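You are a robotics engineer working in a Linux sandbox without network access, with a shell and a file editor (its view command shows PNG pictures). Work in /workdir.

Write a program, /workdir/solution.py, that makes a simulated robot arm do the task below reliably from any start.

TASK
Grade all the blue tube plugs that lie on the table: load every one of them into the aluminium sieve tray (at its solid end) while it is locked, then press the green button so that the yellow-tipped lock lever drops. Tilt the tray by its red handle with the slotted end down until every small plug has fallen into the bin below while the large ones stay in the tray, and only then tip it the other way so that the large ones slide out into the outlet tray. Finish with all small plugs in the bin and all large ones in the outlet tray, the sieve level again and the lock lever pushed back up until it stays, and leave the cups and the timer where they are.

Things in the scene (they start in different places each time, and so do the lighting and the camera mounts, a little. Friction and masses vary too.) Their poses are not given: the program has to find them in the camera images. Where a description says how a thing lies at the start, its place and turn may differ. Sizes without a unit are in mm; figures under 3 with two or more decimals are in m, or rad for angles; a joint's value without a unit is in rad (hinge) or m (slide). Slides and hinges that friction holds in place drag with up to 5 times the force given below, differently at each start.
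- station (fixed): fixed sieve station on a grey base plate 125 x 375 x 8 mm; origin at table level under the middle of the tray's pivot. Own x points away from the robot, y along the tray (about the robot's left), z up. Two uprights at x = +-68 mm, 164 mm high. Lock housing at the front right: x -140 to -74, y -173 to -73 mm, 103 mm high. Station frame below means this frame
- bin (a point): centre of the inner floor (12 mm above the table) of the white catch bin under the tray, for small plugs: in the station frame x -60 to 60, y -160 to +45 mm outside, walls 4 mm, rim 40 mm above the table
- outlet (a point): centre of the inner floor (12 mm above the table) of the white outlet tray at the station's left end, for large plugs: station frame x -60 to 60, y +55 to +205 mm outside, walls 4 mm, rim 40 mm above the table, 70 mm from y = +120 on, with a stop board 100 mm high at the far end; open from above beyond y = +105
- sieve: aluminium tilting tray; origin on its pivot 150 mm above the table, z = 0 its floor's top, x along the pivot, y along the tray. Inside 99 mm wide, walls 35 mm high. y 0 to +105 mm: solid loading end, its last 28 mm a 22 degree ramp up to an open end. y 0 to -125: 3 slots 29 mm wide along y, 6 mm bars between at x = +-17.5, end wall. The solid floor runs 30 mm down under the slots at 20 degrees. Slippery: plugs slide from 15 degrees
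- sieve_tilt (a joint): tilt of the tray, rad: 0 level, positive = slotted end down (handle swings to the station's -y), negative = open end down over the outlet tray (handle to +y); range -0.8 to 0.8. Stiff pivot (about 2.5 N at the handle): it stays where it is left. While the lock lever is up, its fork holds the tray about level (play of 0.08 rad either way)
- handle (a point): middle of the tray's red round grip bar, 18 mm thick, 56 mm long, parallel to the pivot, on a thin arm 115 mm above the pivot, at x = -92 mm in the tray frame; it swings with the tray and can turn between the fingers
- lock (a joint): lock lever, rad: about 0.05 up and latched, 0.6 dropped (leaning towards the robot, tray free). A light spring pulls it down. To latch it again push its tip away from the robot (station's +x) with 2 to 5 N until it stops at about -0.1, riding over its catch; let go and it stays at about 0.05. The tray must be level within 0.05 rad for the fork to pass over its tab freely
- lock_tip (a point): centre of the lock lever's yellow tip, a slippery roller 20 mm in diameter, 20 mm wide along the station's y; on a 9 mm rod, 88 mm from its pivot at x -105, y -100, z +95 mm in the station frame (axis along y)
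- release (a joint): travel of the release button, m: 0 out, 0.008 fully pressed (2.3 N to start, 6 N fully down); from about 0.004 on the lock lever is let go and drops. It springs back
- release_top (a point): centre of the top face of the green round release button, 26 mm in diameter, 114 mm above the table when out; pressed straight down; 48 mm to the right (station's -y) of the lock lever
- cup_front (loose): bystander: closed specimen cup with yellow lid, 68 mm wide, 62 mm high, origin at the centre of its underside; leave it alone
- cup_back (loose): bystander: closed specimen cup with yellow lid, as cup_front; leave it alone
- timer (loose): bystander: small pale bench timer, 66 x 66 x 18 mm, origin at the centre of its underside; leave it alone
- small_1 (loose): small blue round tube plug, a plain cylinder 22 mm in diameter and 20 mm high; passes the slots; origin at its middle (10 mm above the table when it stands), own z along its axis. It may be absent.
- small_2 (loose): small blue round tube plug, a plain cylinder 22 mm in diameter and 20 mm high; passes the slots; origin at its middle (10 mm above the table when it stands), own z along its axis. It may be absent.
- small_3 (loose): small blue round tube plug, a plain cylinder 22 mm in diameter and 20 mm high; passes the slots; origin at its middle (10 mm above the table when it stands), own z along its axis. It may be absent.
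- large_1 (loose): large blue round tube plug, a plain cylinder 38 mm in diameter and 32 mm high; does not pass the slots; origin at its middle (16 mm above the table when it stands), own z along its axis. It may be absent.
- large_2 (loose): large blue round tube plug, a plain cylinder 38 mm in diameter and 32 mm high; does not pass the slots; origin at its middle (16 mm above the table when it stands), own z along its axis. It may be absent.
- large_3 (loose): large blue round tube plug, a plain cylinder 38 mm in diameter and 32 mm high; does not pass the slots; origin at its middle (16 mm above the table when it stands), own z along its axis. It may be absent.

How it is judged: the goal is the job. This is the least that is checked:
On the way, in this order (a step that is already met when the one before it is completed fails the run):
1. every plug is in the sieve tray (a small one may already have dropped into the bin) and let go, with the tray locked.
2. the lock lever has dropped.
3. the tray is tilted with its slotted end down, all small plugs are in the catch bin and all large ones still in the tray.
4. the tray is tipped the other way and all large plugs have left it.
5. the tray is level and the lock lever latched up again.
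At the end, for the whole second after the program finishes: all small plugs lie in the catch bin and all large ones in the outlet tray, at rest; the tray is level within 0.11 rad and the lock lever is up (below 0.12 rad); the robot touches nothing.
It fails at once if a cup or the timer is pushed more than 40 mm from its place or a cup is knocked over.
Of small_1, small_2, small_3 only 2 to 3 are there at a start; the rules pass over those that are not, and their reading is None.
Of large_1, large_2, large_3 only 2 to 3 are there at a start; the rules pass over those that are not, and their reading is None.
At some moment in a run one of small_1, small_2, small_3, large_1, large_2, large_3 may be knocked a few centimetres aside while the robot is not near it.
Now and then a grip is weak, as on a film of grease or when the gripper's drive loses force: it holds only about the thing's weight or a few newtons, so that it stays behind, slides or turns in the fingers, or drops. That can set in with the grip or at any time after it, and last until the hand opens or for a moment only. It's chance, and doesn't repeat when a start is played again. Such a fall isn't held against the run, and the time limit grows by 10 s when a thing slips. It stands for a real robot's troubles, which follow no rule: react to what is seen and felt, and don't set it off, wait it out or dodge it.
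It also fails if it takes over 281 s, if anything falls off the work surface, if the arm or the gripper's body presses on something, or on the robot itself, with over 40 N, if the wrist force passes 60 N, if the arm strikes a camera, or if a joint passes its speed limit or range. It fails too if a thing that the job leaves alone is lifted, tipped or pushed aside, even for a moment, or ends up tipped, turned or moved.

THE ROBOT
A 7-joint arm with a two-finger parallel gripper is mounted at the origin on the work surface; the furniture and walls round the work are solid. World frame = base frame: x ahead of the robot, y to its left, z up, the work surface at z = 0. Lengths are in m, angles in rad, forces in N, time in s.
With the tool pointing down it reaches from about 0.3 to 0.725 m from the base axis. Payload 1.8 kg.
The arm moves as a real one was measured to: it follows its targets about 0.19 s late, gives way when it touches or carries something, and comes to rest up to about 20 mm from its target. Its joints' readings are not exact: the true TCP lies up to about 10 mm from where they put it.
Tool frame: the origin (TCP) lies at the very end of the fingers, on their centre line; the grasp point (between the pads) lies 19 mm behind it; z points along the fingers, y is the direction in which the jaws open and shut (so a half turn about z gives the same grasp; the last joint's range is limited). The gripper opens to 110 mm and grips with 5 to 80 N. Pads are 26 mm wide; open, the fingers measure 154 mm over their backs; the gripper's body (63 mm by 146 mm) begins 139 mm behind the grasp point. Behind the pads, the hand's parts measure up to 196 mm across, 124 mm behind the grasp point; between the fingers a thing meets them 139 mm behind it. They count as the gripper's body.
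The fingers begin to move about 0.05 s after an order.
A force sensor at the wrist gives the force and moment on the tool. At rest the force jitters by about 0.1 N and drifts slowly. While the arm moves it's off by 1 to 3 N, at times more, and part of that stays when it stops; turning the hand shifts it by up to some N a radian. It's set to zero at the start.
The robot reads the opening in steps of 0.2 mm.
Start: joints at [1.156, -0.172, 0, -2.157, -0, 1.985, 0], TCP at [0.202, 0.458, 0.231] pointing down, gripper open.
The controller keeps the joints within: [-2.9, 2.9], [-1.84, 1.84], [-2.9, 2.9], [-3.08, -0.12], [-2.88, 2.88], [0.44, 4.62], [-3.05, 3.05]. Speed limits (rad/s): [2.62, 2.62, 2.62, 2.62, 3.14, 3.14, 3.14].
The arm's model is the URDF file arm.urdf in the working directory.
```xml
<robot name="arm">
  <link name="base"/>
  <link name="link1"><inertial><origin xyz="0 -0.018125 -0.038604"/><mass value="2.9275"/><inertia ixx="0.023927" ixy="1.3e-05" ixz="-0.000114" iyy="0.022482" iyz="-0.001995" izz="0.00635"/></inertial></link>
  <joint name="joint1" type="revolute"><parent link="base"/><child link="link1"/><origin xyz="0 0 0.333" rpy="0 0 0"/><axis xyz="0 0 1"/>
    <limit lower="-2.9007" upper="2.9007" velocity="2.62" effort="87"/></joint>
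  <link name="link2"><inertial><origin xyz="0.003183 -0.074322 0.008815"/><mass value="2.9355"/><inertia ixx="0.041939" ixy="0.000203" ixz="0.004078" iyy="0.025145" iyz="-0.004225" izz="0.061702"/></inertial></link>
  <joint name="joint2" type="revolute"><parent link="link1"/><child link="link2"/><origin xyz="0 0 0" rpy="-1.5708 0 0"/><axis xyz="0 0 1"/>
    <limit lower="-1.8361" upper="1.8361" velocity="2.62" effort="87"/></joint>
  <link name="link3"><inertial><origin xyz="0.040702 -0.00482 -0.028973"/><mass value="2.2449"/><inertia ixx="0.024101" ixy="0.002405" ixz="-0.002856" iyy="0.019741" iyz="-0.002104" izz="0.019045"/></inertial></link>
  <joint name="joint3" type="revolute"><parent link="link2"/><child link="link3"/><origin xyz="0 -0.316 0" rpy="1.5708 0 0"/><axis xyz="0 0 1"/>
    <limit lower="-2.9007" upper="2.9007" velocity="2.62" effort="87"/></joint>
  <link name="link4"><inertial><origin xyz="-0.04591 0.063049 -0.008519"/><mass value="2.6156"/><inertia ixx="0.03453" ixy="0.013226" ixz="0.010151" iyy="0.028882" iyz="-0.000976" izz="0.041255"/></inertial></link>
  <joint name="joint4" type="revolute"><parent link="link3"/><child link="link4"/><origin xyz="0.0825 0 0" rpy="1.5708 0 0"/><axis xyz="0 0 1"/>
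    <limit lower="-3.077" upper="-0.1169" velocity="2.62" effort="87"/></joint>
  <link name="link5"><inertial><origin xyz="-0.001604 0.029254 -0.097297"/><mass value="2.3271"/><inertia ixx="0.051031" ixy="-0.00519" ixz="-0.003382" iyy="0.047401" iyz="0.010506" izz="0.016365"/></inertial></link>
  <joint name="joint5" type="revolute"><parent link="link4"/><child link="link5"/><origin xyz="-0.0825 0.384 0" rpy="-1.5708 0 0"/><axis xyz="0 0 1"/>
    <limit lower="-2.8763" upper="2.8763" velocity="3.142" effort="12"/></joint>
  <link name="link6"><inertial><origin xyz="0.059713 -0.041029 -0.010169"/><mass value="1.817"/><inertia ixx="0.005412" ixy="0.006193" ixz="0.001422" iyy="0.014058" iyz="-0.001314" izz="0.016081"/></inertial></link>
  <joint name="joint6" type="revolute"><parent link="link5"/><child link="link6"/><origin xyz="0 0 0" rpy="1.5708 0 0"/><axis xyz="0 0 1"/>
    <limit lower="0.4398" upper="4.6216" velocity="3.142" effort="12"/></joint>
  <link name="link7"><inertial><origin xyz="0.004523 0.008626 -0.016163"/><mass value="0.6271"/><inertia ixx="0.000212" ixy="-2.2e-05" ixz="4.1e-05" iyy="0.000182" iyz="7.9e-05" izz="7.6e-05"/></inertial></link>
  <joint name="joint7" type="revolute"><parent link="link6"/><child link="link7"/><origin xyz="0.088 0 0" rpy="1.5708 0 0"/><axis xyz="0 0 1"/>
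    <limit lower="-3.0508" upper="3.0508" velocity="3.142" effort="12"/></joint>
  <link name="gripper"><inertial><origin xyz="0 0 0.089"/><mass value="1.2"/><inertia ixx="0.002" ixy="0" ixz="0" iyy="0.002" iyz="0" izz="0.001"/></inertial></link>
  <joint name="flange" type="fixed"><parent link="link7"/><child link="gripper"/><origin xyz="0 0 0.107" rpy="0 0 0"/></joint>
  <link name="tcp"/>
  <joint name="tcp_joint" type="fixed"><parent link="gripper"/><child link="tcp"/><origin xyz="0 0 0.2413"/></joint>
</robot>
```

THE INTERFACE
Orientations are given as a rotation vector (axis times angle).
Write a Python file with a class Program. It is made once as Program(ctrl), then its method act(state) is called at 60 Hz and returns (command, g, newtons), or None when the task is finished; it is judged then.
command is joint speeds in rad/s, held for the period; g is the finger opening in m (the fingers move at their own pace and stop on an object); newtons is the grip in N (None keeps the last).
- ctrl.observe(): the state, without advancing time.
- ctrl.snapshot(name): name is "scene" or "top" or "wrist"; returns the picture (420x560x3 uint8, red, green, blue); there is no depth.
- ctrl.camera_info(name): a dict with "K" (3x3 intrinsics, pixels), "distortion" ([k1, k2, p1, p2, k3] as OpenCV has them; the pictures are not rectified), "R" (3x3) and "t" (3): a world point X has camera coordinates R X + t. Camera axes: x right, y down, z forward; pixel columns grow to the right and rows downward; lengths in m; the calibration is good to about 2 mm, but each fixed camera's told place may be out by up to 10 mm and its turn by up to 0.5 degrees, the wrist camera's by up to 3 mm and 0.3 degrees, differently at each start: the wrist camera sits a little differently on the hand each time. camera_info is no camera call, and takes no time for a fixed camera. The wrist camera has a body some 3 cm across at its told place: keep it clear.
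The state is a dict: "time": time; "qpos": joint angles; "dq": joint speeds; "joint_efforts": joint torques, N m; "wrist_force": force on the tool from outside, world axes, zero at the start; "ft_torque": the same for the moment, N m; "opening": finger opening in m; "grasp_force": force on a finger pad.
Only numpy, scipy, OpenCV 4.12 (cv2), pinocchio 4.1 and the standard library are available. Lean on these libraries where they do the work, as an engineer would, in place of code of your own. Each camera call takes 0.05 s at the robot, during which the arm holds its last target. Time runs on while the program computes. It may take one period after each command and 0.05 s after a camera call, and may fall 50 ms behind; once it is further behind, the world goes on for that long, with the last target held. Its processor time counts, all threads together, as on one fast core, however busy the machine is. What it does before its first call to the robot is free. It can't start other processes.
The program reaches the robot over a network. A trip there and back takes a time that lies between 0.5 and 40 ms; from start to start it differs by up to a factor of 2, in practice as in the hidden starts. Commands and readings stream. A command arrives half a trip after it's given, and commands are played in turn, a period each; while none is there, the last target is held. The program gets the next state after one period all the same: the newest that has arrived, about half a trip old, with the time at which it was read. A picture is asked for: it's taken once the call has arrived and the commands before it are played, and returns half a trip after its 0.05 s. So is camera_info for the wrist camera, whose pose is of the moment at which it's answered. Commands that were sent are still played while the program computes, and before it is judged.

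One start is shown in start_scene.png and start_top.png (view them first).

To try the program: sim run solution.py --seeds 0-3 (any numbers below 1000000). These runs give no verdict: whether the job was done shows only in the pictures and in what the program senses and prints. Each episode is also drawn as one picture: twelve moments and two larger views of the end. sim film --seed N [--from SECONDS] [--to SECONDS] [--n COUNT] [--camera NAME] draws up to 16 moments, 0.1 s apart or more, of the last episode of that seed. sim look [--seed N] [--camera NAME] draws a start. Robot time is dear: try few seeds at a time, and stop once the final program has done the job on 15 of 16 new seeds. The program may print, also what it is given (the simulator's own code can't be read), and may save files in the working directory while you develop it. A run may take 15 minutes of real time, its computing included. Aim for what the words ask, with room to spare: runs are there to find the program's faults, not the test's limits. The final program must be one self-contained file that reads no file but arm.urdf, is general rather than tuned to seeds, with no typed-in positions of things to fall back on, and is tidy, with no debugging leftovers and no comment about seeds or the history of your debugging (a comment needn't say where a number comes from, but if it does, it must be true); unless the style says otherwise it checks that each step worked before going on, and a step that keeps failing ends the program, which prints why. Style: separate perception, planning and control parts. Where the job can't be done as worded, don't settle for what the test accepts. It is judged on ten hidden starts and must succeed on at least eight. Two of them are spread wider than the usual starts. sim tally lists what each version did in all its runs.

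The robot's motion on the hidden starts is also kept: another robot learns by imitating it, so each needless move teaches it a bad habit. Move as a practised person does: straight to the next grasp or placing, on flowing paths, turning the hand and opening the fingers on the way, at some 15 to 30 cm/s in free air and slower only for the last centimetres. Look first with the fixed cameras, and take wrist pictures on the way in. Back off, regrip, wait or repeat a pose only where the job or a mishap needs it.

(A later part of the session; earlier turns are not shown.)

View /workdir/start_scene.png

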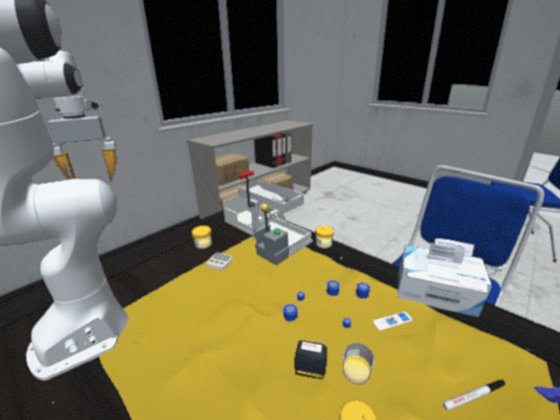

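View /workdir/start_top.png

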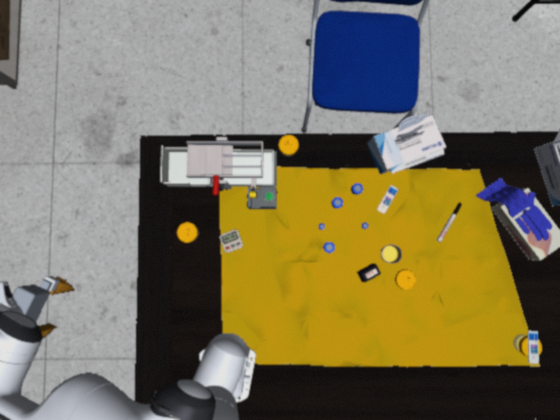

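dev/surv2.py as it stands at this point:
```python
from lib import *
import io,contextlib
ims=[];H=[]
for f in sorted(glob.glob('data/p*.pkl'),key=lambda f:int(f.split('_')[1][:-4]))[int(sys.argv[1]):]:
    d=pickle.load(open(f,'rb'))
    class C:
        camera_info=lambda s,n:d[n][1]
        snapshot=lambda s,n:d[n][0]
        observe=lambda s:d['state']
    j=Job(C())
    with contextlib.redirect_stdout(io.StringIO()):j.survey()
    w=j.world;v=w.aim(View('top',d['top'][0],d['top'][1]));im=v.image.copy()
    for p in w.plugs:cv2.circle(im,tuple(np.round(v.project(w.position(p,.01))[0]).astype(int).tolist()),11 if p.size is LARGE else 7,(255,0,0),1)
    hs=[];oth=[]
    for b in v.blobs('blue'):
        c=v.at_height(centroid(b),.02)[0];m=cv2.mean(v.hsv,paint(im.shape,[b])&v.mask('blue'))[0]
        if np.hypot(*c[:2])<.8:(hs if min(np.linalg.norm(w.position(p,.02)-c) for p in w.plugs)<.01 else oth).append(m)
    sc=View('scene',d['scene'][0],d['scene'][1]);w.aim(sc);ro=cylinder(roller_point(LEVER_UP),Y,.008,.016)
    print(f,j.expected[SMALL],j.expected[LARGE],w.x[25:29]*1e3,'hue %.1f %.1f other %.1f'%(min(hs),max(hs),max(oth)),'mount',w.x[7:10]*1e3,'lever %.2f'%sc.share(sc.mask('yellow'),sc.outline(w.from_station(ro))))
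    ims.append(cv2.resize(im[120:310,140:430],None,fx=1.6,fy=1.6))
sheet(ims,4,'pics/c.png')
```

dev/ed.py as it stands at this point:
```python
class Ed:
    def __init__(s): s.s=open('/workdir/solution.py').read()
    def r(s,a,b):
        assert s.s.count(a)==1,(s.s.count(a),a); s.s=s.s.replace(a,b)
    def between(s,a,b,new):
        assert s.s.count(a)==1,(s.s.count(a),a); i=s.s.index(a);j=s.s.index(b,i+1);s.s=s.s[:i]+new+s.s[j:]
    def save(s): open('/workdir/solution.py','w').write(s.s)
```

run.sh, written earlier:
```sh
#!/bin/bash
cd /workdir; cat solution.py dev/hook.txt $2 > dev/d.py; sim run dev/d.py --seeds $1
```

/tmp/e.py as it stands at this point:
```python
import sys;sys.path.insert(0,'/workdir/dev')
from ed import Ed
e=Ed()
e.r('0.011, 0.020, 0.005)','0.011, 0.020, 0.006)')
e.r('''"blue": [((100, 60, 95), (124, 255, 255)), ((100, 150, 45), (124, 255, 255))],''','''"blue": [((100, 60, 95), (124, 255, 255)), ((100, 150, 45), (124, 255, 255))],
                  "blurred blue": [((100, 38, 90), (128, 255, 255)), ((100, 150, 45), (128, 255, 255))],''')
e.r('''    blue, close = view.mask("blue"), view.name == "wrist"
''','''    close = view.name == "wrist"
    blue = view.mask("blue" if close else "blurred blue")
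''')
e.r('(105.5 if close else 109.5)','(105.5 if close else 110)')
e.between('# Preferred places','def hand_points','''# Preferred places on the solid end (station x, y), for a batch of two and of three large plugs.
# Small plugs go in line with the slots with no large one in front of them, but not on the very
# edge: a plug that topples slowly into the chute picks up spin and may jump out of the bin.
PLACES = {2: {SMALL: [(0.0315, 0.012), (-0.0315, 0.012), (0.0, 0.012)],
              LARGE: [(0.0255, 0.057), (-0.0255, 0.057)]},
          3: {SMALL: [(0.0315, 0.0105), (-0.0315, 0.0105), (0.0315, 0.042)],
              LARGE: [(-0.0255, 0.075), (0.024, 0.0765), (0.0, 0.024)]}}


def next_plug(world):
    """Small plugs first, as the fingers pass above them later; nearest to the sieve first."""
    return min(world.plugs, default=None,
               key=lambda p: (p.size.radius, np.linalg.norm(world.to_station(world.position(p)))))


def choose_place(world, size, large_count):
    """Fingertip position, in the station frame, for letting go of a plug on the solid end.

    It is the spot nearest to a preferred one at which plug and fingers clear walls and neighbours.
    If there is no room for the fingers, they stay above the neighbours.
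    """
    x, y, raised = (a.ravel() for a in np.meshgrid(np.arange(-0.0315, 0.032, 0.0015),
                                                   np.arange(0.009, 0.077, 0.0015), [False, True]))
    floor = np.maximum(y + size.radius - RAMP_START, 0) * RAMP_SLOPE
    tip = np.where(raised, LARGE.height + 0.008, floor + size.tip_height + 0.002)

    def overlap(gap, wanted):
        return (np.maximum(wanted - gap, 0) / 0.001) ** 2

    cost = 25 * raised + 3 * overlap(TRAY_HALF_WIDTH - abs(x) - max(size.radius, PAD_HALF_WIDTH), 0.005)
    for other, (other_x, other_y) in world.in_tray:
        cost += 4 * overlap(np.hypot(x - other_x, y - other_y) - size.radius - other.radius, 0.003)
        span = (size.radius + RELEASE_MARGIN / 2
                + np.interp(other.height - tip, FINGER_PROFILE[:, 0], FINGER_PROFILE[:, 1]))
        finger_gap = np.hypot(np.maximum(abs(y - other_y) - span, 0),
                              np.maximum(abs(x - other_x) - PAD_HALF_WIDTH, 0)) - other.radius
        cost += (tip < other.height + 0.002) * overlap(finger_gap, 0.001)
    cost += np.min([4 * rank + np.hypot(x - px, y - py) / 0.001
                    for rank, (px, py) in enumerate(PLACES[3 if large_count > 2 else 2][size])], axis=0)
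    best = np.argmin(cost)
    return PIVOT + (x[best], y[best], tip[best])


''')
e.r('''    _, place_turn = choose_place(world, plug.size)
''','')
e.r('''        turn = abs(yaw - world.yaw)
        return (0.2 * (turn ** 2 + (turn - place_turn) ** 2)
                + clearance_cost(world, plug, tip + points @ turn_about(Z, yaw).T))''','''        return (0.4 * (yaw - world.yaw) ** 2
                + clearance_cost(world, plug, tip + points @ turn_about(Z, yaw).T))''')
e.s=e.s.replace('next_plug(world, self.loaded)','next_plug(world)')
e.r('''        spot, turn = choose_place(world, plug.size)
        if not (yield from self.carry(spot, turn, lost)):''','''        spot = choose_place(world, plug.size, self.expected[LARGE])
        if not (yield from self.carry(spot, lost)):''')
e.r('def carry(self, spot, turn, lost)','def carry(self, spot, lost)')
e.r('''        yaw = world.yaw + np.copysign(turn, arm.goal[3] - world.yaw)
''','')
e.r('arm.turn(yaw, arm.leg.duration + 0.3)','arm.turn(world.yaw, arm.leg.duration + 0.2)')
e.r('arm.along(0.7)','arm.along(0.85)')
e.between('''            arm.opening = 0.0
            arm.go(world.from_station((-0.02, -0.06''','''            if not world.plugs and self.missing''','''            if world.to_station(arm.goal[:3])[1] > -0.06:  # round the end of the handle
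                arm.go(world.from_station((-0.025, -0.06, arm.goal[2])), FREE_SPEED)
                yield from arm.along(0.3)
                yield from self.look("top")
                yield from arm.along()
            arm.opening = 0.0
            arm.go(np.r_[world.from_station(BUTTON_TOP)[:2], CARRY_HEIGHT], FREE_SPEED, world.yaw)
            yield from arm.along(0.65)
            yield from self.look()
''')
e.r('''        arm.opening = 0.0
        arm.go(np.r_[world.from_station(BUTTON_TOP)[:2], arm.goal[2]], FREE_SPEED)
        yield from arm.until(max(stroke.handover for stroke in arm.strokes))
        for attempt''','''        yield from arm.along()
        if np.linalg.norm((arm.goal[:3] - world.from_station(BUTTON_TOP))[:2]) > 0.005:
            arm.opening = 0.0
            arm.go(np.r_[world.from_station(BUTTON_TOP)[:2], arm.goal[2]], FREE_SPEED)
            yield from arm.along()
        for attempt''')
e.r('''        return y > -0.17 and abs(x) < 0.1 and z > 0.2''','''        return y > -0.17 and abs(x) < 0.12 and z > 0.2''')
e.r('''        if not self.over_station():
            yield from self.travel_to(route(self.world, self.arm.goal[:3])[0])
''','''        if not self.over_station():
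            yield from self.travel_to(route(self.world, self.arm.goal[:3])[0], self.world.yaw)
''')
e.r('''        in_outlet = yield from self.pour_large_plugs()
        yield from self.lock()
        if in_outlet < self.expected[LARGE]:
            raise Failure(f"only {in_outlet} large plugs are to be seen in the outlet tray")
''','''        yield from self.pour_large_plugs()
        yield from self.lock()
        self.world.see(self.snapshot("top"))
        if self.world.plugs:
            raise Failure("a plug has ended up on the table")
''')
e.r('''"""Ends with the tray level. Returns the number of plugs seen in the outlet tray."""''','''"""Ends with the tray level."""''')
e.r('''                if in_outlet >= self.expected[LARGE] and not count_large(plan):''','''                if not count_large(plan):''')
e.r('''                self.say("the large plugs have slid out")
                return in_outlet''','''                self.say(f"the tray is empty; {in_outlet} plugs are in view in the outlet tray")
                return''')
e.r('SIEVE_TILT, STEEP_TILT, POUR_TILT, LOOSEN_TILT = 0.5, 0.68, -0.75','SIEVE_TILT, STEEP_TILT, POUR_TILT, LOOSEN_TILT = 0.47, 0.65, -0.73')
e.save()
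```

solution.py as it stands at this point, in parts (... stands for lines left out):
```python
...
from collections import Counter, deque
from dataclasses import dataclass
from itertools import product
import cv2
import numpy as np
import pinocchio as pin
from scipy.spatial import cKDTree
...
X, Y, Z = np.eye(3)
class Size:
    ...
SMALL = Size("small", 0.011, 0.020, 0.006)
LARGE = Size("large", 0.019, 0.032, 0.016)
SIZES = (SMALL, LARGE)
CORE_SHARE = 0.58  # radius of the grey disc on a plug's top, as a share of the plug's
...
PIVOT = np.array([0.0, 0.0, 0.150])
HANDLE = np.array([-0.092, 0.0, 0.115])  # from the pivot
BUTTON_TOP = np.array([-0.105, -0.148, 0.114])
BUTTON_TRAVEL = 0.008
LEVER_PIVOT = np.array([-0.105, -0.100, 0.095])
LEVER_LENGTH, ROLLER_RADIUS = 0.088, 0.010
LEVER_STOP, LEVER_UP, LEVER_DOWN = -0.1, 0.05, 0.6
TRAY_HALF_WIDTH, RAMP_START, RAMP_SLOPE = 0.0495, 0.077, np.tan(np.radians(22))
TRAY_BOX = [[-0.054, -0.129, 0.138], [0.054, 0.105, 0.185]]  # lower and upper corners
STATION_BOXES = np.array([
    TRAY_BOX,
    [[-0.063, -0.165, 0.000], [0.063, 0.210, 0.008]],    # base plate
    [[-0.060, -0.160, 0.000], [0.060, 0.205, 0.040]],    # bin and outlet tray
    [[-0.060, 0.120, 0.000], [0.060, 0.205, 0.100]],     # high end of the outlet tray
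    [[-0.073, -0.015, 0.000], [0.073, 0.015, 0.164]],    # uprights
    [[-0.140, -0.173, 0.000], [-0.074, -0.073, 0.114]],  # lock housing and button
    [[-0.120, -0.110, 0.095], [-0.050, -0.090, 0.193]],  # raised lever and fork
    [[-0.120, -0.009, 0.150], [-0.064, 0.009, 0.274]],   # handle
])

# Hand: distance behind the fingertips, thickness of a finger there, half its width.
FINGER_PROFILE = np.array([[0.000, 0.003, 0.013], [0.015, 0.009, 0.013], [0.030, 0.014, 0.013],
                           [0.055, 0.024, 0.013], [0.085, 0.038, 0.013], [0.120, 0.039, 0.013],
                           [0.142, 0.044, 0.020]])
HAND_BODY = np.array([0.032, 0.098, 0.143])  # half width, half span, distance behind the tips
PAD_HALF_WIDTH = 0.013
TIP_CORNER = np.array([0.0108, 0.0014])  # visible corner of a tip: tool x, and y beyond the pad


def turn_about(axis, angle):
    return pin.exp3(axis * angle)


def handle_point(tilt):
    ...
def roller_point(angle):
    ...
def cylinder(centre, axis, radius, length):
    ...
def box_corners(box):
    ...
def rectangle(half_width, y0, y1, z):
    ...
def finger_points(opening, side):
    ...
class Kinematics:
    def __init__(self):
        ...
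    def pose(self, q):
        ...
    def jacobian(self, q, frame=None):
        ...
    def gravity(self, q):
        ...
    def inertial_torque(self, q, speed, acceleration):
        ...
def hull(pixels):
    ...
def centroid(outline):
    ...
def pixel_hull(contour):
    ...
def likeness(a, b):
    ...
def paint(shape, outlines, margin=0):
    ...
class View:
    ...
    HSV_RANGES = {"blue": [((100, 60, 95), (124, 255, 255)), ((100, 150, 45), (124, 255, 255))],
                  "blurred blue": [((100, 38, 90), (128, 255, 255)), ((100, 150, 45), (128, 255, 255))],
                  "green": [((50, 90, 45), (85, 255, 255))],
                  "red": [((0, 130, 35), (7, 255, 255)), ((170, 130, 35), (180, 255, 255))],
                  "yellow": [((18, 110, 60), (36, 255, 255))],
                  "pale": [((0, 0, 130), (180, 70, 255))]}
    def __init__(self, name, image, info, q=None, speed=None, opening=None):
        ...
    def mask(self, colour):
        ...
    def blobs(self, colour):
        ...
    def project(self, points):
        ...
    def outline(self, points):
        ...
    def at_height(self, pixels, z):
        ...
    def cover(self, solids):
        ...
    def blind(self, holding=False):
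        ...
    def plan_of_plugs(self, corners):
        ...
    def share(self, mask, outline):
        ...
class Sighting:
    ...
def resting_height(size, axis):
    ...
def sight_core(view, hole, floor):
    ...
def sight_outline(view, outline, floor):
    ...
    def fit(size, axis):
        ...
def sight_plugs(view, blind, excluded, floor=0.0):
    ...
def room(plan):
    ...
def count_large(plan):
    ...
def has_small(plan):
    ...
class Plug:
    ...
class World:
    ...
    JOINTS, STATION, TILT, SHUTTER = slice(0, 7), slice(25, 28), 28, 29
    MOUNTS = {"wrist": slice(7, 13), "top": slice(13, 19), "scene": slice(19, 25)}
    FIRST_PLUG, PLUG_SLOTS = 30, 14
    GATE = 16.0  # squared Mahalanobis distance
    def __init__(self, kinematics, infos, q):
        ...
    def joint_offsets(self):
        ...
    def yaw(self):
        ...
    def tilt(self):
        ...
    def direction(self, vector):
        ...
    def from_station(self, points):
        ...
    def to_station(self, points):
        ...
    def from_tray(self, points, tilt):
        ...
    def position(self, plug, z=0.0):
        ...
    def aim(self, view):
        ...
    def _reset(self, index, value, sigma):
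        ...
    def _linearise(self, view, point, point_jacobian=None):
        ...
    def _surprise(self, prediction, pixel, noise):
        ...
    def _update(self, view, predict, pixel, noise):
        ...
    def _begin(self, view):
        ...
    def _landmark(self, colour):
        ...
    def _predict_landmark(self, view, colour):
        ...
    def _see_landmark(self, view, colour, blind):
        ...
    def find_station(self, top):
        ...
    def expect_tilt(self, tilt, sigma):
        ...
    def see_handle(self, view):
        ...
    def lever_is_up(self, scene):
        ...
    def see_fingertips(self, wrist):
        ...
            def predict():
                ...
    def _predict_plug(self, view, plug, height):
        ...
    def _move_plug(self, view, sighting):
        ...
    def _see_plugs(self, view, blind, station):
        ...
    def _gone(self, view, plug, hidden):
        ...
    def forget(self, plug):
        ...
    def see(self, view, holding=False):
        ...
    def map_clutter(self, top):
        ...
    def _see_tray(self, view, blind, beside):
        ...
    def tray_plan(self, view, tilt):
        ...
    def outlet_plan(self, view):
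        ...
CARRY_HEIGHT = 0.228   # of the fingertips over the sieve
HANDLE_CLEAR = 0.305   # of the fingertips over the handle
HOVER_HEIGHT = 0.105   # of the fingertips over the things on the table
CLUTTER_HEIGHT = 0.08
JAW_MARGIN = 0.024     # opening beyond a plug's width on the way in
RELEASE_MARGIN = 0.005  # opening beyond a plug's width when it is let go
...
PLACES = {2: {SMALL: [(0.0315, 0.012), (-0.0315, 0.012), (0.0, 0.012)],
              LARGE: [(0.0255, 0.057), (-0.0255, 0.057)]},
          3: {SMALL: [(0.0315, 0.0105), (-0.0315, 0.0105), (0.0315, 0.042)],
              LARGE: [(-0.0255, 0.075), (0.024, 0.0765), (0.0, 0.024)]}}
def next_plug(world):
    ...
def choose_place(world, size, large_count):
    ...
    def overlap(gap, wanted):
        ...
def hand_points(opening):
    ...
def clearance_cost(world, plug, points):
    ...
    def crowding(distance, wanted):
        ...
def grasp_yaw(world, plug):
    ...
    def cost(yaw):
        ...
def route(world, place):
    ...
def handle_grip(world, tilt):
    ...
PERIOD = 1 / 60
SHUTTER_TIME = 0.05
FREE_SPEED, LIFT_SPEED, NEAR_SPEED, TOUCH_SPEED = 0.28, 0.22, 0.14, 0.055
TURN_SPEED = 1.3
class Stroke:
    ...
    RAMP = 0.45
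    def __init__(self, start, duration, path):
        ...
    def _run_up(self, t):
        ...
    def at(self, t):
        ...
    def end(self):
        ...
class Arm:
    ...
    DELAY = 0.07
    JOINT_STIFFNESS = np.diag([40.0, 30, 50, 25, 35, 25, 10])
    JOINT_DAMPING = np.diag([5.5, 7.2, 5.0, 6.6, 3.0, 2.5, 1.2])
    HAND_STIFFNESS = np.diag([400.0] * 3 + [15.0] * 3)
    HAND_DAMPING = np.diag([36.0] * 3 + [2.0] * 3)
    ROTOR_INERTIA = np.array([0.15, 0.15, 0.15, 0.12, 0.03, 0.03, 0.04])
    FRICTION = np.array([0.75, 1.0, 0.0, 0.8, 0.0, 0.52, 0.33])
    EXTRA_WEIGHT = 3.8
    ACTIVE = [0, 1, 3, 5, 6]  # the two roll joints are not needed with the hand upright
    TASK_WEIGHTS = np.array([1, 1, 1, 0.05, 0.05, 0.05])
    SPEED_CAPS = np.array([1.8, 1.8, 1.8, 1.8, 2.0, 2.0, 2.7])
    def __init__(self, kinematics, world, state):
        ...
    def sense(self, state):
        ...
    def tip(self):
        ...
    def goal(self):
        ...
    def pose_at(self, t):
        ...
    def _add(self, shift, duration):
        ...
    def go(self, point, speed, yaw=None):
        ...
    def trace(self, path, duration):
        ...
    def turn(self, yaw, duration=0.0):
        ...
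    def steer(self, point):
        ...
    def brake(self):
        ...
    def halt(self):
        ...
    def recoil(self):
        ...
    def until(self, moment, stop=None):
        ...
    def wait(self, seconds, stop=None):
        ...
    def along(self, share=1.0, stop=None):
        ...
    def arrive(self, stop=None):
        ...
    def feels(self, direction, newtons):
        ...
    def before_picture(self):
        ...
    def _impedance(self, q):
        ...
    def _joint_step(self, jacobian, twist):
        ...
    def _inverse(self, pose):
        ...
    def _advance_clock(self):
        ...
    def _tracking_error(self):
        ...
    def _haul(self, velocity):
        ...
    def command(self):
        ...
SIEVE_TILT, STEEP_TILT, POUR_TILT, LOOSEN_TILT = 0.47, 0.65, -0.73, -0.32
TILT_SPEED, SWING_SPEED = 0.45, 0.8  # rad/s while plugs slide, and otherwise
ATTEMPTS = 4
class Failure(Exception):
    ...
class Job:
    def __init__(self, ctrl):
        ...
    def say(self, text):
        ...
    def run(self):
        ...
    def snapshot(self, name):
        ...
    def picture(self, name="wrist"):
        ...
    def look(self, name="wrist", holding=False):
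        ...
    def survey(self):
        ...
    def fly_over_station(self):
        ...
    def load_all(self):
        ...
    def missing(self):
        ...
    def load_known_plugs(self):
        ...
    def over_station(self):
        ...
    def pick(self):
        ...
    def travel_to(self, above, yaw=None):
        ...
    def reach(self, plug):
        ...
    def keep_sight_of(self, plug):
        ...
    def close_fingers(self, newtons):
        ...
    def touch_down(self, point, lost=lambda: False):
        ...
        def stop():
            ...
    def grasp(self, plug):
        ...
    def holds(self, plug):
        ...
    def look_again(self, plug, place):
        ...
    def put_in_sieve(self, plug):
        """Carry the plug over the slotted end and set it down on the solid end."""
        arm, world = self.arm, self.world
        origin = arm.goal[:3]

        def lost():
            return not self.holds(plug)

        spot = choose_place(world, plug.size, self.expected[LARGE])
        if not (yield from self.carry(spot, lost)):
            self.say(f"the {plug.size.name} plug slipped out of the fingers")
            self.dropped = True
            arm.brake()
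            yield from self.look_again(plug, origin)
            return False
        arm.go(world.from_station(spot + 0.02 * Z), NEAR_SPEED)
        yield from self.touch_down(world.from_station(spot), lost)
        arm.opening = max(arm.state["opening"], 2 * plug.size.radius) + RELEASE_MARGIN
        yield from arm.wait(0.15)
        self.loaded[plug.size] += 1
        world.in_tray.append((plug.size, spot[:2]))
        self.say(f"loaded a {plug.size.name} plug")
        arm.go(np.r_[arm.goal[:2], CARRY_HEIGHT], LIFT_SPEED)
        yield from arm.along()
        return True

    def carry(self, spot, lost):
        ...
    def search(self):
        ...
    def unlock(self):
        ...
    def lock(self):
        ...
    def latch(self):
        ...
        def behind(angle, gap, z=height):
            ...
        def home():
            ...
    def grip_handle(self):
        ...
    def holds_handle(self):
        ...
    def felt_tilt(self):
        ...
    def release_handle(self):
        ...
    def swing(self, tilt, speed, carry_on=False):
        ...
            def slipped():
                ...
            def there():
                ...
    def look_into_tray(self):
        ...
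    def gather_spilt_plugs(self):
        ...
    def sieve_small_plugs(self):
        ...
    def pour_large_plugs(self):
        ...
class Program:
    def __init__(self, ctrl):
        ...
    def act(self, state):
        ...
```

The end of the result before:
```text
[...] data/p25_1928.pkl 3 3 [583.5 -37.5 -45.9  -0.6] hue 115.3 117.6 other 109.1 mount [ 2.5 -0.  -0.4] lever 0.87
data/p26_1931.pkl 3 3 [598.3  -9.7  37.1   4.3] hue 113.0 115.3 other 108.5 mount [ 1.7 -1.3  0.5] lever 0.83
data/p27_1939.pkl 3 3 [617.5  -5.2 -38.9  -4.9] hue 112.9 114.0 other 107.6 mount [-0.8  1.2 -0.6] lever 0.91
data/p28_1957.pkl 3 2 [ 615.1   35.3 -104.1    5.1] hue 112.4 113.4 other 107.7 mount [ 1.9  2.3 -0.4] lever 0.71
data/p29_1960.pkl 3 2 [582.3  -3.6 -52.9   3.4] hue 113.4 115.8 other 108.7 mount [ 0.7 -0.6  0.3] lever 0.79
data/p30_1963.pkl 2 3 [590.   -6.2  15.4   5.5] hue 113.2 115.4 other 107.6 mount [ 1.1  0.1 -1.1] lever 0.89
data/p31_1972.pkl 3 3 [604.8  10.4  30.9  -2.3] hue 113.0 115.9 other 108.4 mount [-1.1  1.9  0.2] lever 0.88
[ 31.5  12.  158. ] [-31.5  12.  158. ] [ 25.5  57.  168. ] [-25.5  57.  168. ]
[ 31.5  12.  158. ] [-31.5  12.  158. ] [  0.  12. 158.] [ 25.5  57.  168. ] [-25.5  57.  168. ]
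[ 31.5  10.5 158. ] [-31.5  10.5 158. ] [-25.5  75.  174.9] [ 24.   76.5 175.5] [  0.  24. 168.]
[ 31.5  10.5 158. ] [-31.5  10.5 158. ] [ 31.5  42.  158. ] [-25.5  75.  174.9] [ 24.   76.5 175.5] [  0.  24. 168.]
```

```bash
cd /workdir; cp solution.py /tmp/s.py; for h in 106 109.5; do sed "s/else 110)/else $h)/" /tmp/s.py > solution.py; python3 dev/surv2.py 0 | awk '{s+=$2;l+=$3}END{print s,l}'; done; python3 - <<'E'
import sys;sys.path.insert(0,'/workdir/dev')
from ed import Ed
e=Ed()
e.r('[0.0108, 0.0014]','[0.0114, 0.0014]')
e.r('''        spot = choose_place(world, plug.size, self.expected[LARGE])
''','''        known = self.loaded + Counter(p.size for p in world.plugs + [plug])
        spot = choose_place(world, plug.size, (known | self.expected)[LARGE])
''')
e.save()
E
dev/run.sh 3,11,12,19,21,26,17,25
```

```text
114 81
82 81
seed 3: ran (64.77 s, 0.12 s of it while the program computed)
  peaks (forces smoothed over 0.04 s; joint_speed as a share of its limit): {'wrist_N': 15.22, 'joint_speed': 0.55}
  printed:
       0.1 s  found 3 small and 3 large plugs
    pid 2259
       8.5 s  loaded a small plug
      15.4 s  loaded a small plug
      22.3 s  loaded a small plug
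      29.1 s  loaded a large plug
      35.6 s  loaded a large plug
      42.8 s  loaded a large plug
      47.1 s  missed the small plug
      51.8 s  the lock lever has dropped
      56.0 s  the small plugs have gone through
      59.3 s  the tray is empty; 3 plugs are in view in the outlet tray
      63.3 s  the sieve is locked, 0.006 rad off level
      63.3 s  done
seed 11: ran (44.66 s, 0.12 s of it while the program computed)
  peaks (forces smoothed over 0.04 s; joint_speed as a share of its limit): {'wrist_N': 14.26, 'joint_speed': 0.48}
  printed:
       0.1 s  found 2 small and 2 large plugs
    pid 2258
       8.4 s  loaded a small plug
      15.2 s  loaded a small plug
      21.7 s  loaded a large plug
      28.6 s  loaded a large plug
      31.7 s  the lock lever has dropped
      35.9 s  the small plugs have gone through
      39.2 s  the tray is empty; 1 plugs are in view in the outlet tray
      43.2 s  the sieve is locked, -0.004 rad off level
      43.2 s  done
seed 12: ran (70.05 s, 0.26 s of it while the program computed)
  peaks (forces smoothed over 0.04 s; joint_speed as a share of its limit): {'wrist_N': 17.19, 'joint_speed': 0.55}
  printed:
       0.2 s  found 3 small and 3 large plugs
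    pid 2260
       8.4 s  loaded a small plug
      15.2 s  loaded a small plug
      22.1 s  loaded a small plug
      28.7 s  loaded a large plug
      36.1 s  loaded a large plug
      40.8 s  missed the small plug
      47.6 s  loaded a large plug
      52.1 s  missed the small plug
      56.9 s  the lock lever has dropped
      61.1 s  the small plugs have gone through
      64.4 s  the tray is empty; 3 plugs are in view in the outlet tray
      68.4 s  the sieve is locked, -0.001 rad off level
      68.5 s  done
seed 19: ran (52.48 s, 0.15 s of it while the program computed)
  peaks (forces smoothed over 0.04 s; joint_speed as a share of its limit): {'wrist_N': 9.04, 'joint_speed': 0.27}
  printed:
       0.1 s  found 2 small and 3 large plugs
    pid 2262
       8.4 s  loaded a small plug
      15.2 s  loaded a small plug
      21.7 s  loaded a large plug
      28.9 s  loaded a large plug
      36.6 s  loaded a large plug
      39.5 s  the lock lever has dropped
      43.6 s  the small plugs have gone through
      47.0 s  the tray is empty; 2 plugs are in view in the outlet tray
      51.0 s  the sieve is locked, 0.003 rad off level
      51.0 s  done
seed 21: ran (63.14 s, 0.19 s of it while the program computed)
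  peaks (forces smoothed over 0.04 s; joint_speed as a share of its limit): {'wrist_N': 13.25, 'joint_speed': 0.28}
  printed:
       0.1 s  found 3 small and 3 large plugs
    pid 2293
       5.6 s  the small plug slipped out of the fingers
      11.8 s  loaded a small plug
      18.2 s  loaded a small plug
      24.9 s  loaded a small plug
      32.0 s  loaded a large plug
      39.4 s  loaded a large plug
      47.1 s  loaded a large plug
      50.0 s  the lock lever has dropped
      54.2 s  the small plugs have gone through
      57.5 s  the tray is empty; 3 plugs are in view in the outlet tray
      61.6 s  the sieve is locked, 0.003 rad off level
      61.6 s  done
seed 26: ran (59.26 s, 0.12 s of it while the program computed)
  peaks (forces smoothed over 0.04 s; joint_speed as a share of its limit): {'wrist_N': 17.66, 'joint_speed': 0.62}
  printed:
       0.2 s  found 3 small and 3 large plugs
    pid 2306
       8.9 s  loaded a small plug
      15.8 s  loaded a small plug
      22.8 s  loaded a small plug
      29.8 s  loaded a large plug
      36.8 s  loaded a large plug
      43.2 s  loaded a large plug
      46.2 s  the lock lever has dropped
      50.4 s  the small plugs have gone through
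      53.7 s  the tray is empty; 2 plugs are in view in the outlet tray
      57.8 s  the sieve is locked, 0.004 rad off level
      57.8 s  done
seed 17: ran (53.89 s, 0.12 s of it while the program computed)
  peaks (forces smoothed over 0.04 s; joint_speed as a share of its limit): {'wrist_N': 15.45, 'joint_speed': 0.4}
  printed:
       0.1 s  found 3 small and 2 large plugs
    pid 2314
       9.2 s  loaded a small plug
      16.6 s  loaded a small plug
      24.1 s  loaded a small plug
      30.9 s  loaded a large plug
      37.8 s  loaded a large plug
      40.9 s  the lock lever has dropped
      45.1 s  the small plugs have gone through
      48.4 s  the tray is empty; 2 plugs are in view in the outlet tray
      52.4 s  the sieve is locked, 0.007 rad off level
      52.5 s  done
seed 25: ran (83.92 s, 0.17 s of it while the program computed)
  peaks (forces smoothed over 0.04 s; joint_speed as a share of its limit): {'wrist_N': 22.27, 'joint_speed': 0.46}
  printed:
       0.2 s  found 3 small and 3 large plugs
    pid 2324
       8.5 s  loaded a small plug
      15.0 s  loaded a small plug
      21.9 s  loaded a small plug
      28.6 s  loaded a large plug
      35.5 s  loaded a large plug
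      42.5 s  loaded a large plug
      45.4 s  the lock lever has dropped
      49.6 s  a plug has jumped out: putting it back into the sieve
      56.8 s  loaded a small plug
      61.6 s  a small plug is still in the tray
      67.1 s  the handle does not follow the hand: gripping it again
      70.9 s  a small plug is still in the tray
      75.8 s  a small plug is still in the tray
      81.4 s  a small plug is still in the tray
      82.4 s  giving up: a small plug will not go into the bin
seed 3 drawn, picture: /workdir/pics/film_49_3.png
seed 11 drawn, picture: /workdir/pics/film_49_11.png
seed 12 drawn, picture: /workdir/pics/film_49_12.png
seed 17 drawn, picture: /workdir/pics/film_49_17.png
seed 19 drawn, picture: /workdir/pics/film_49_19.png
seed 21 drawn, picture: /workdir/pics/film_49_21.png
seed 25 drawn, picture: /workdir/pics/film_49_25.png
seed 26 drawn, picture: /workdir/pics/film_49_26.png
8 run
```

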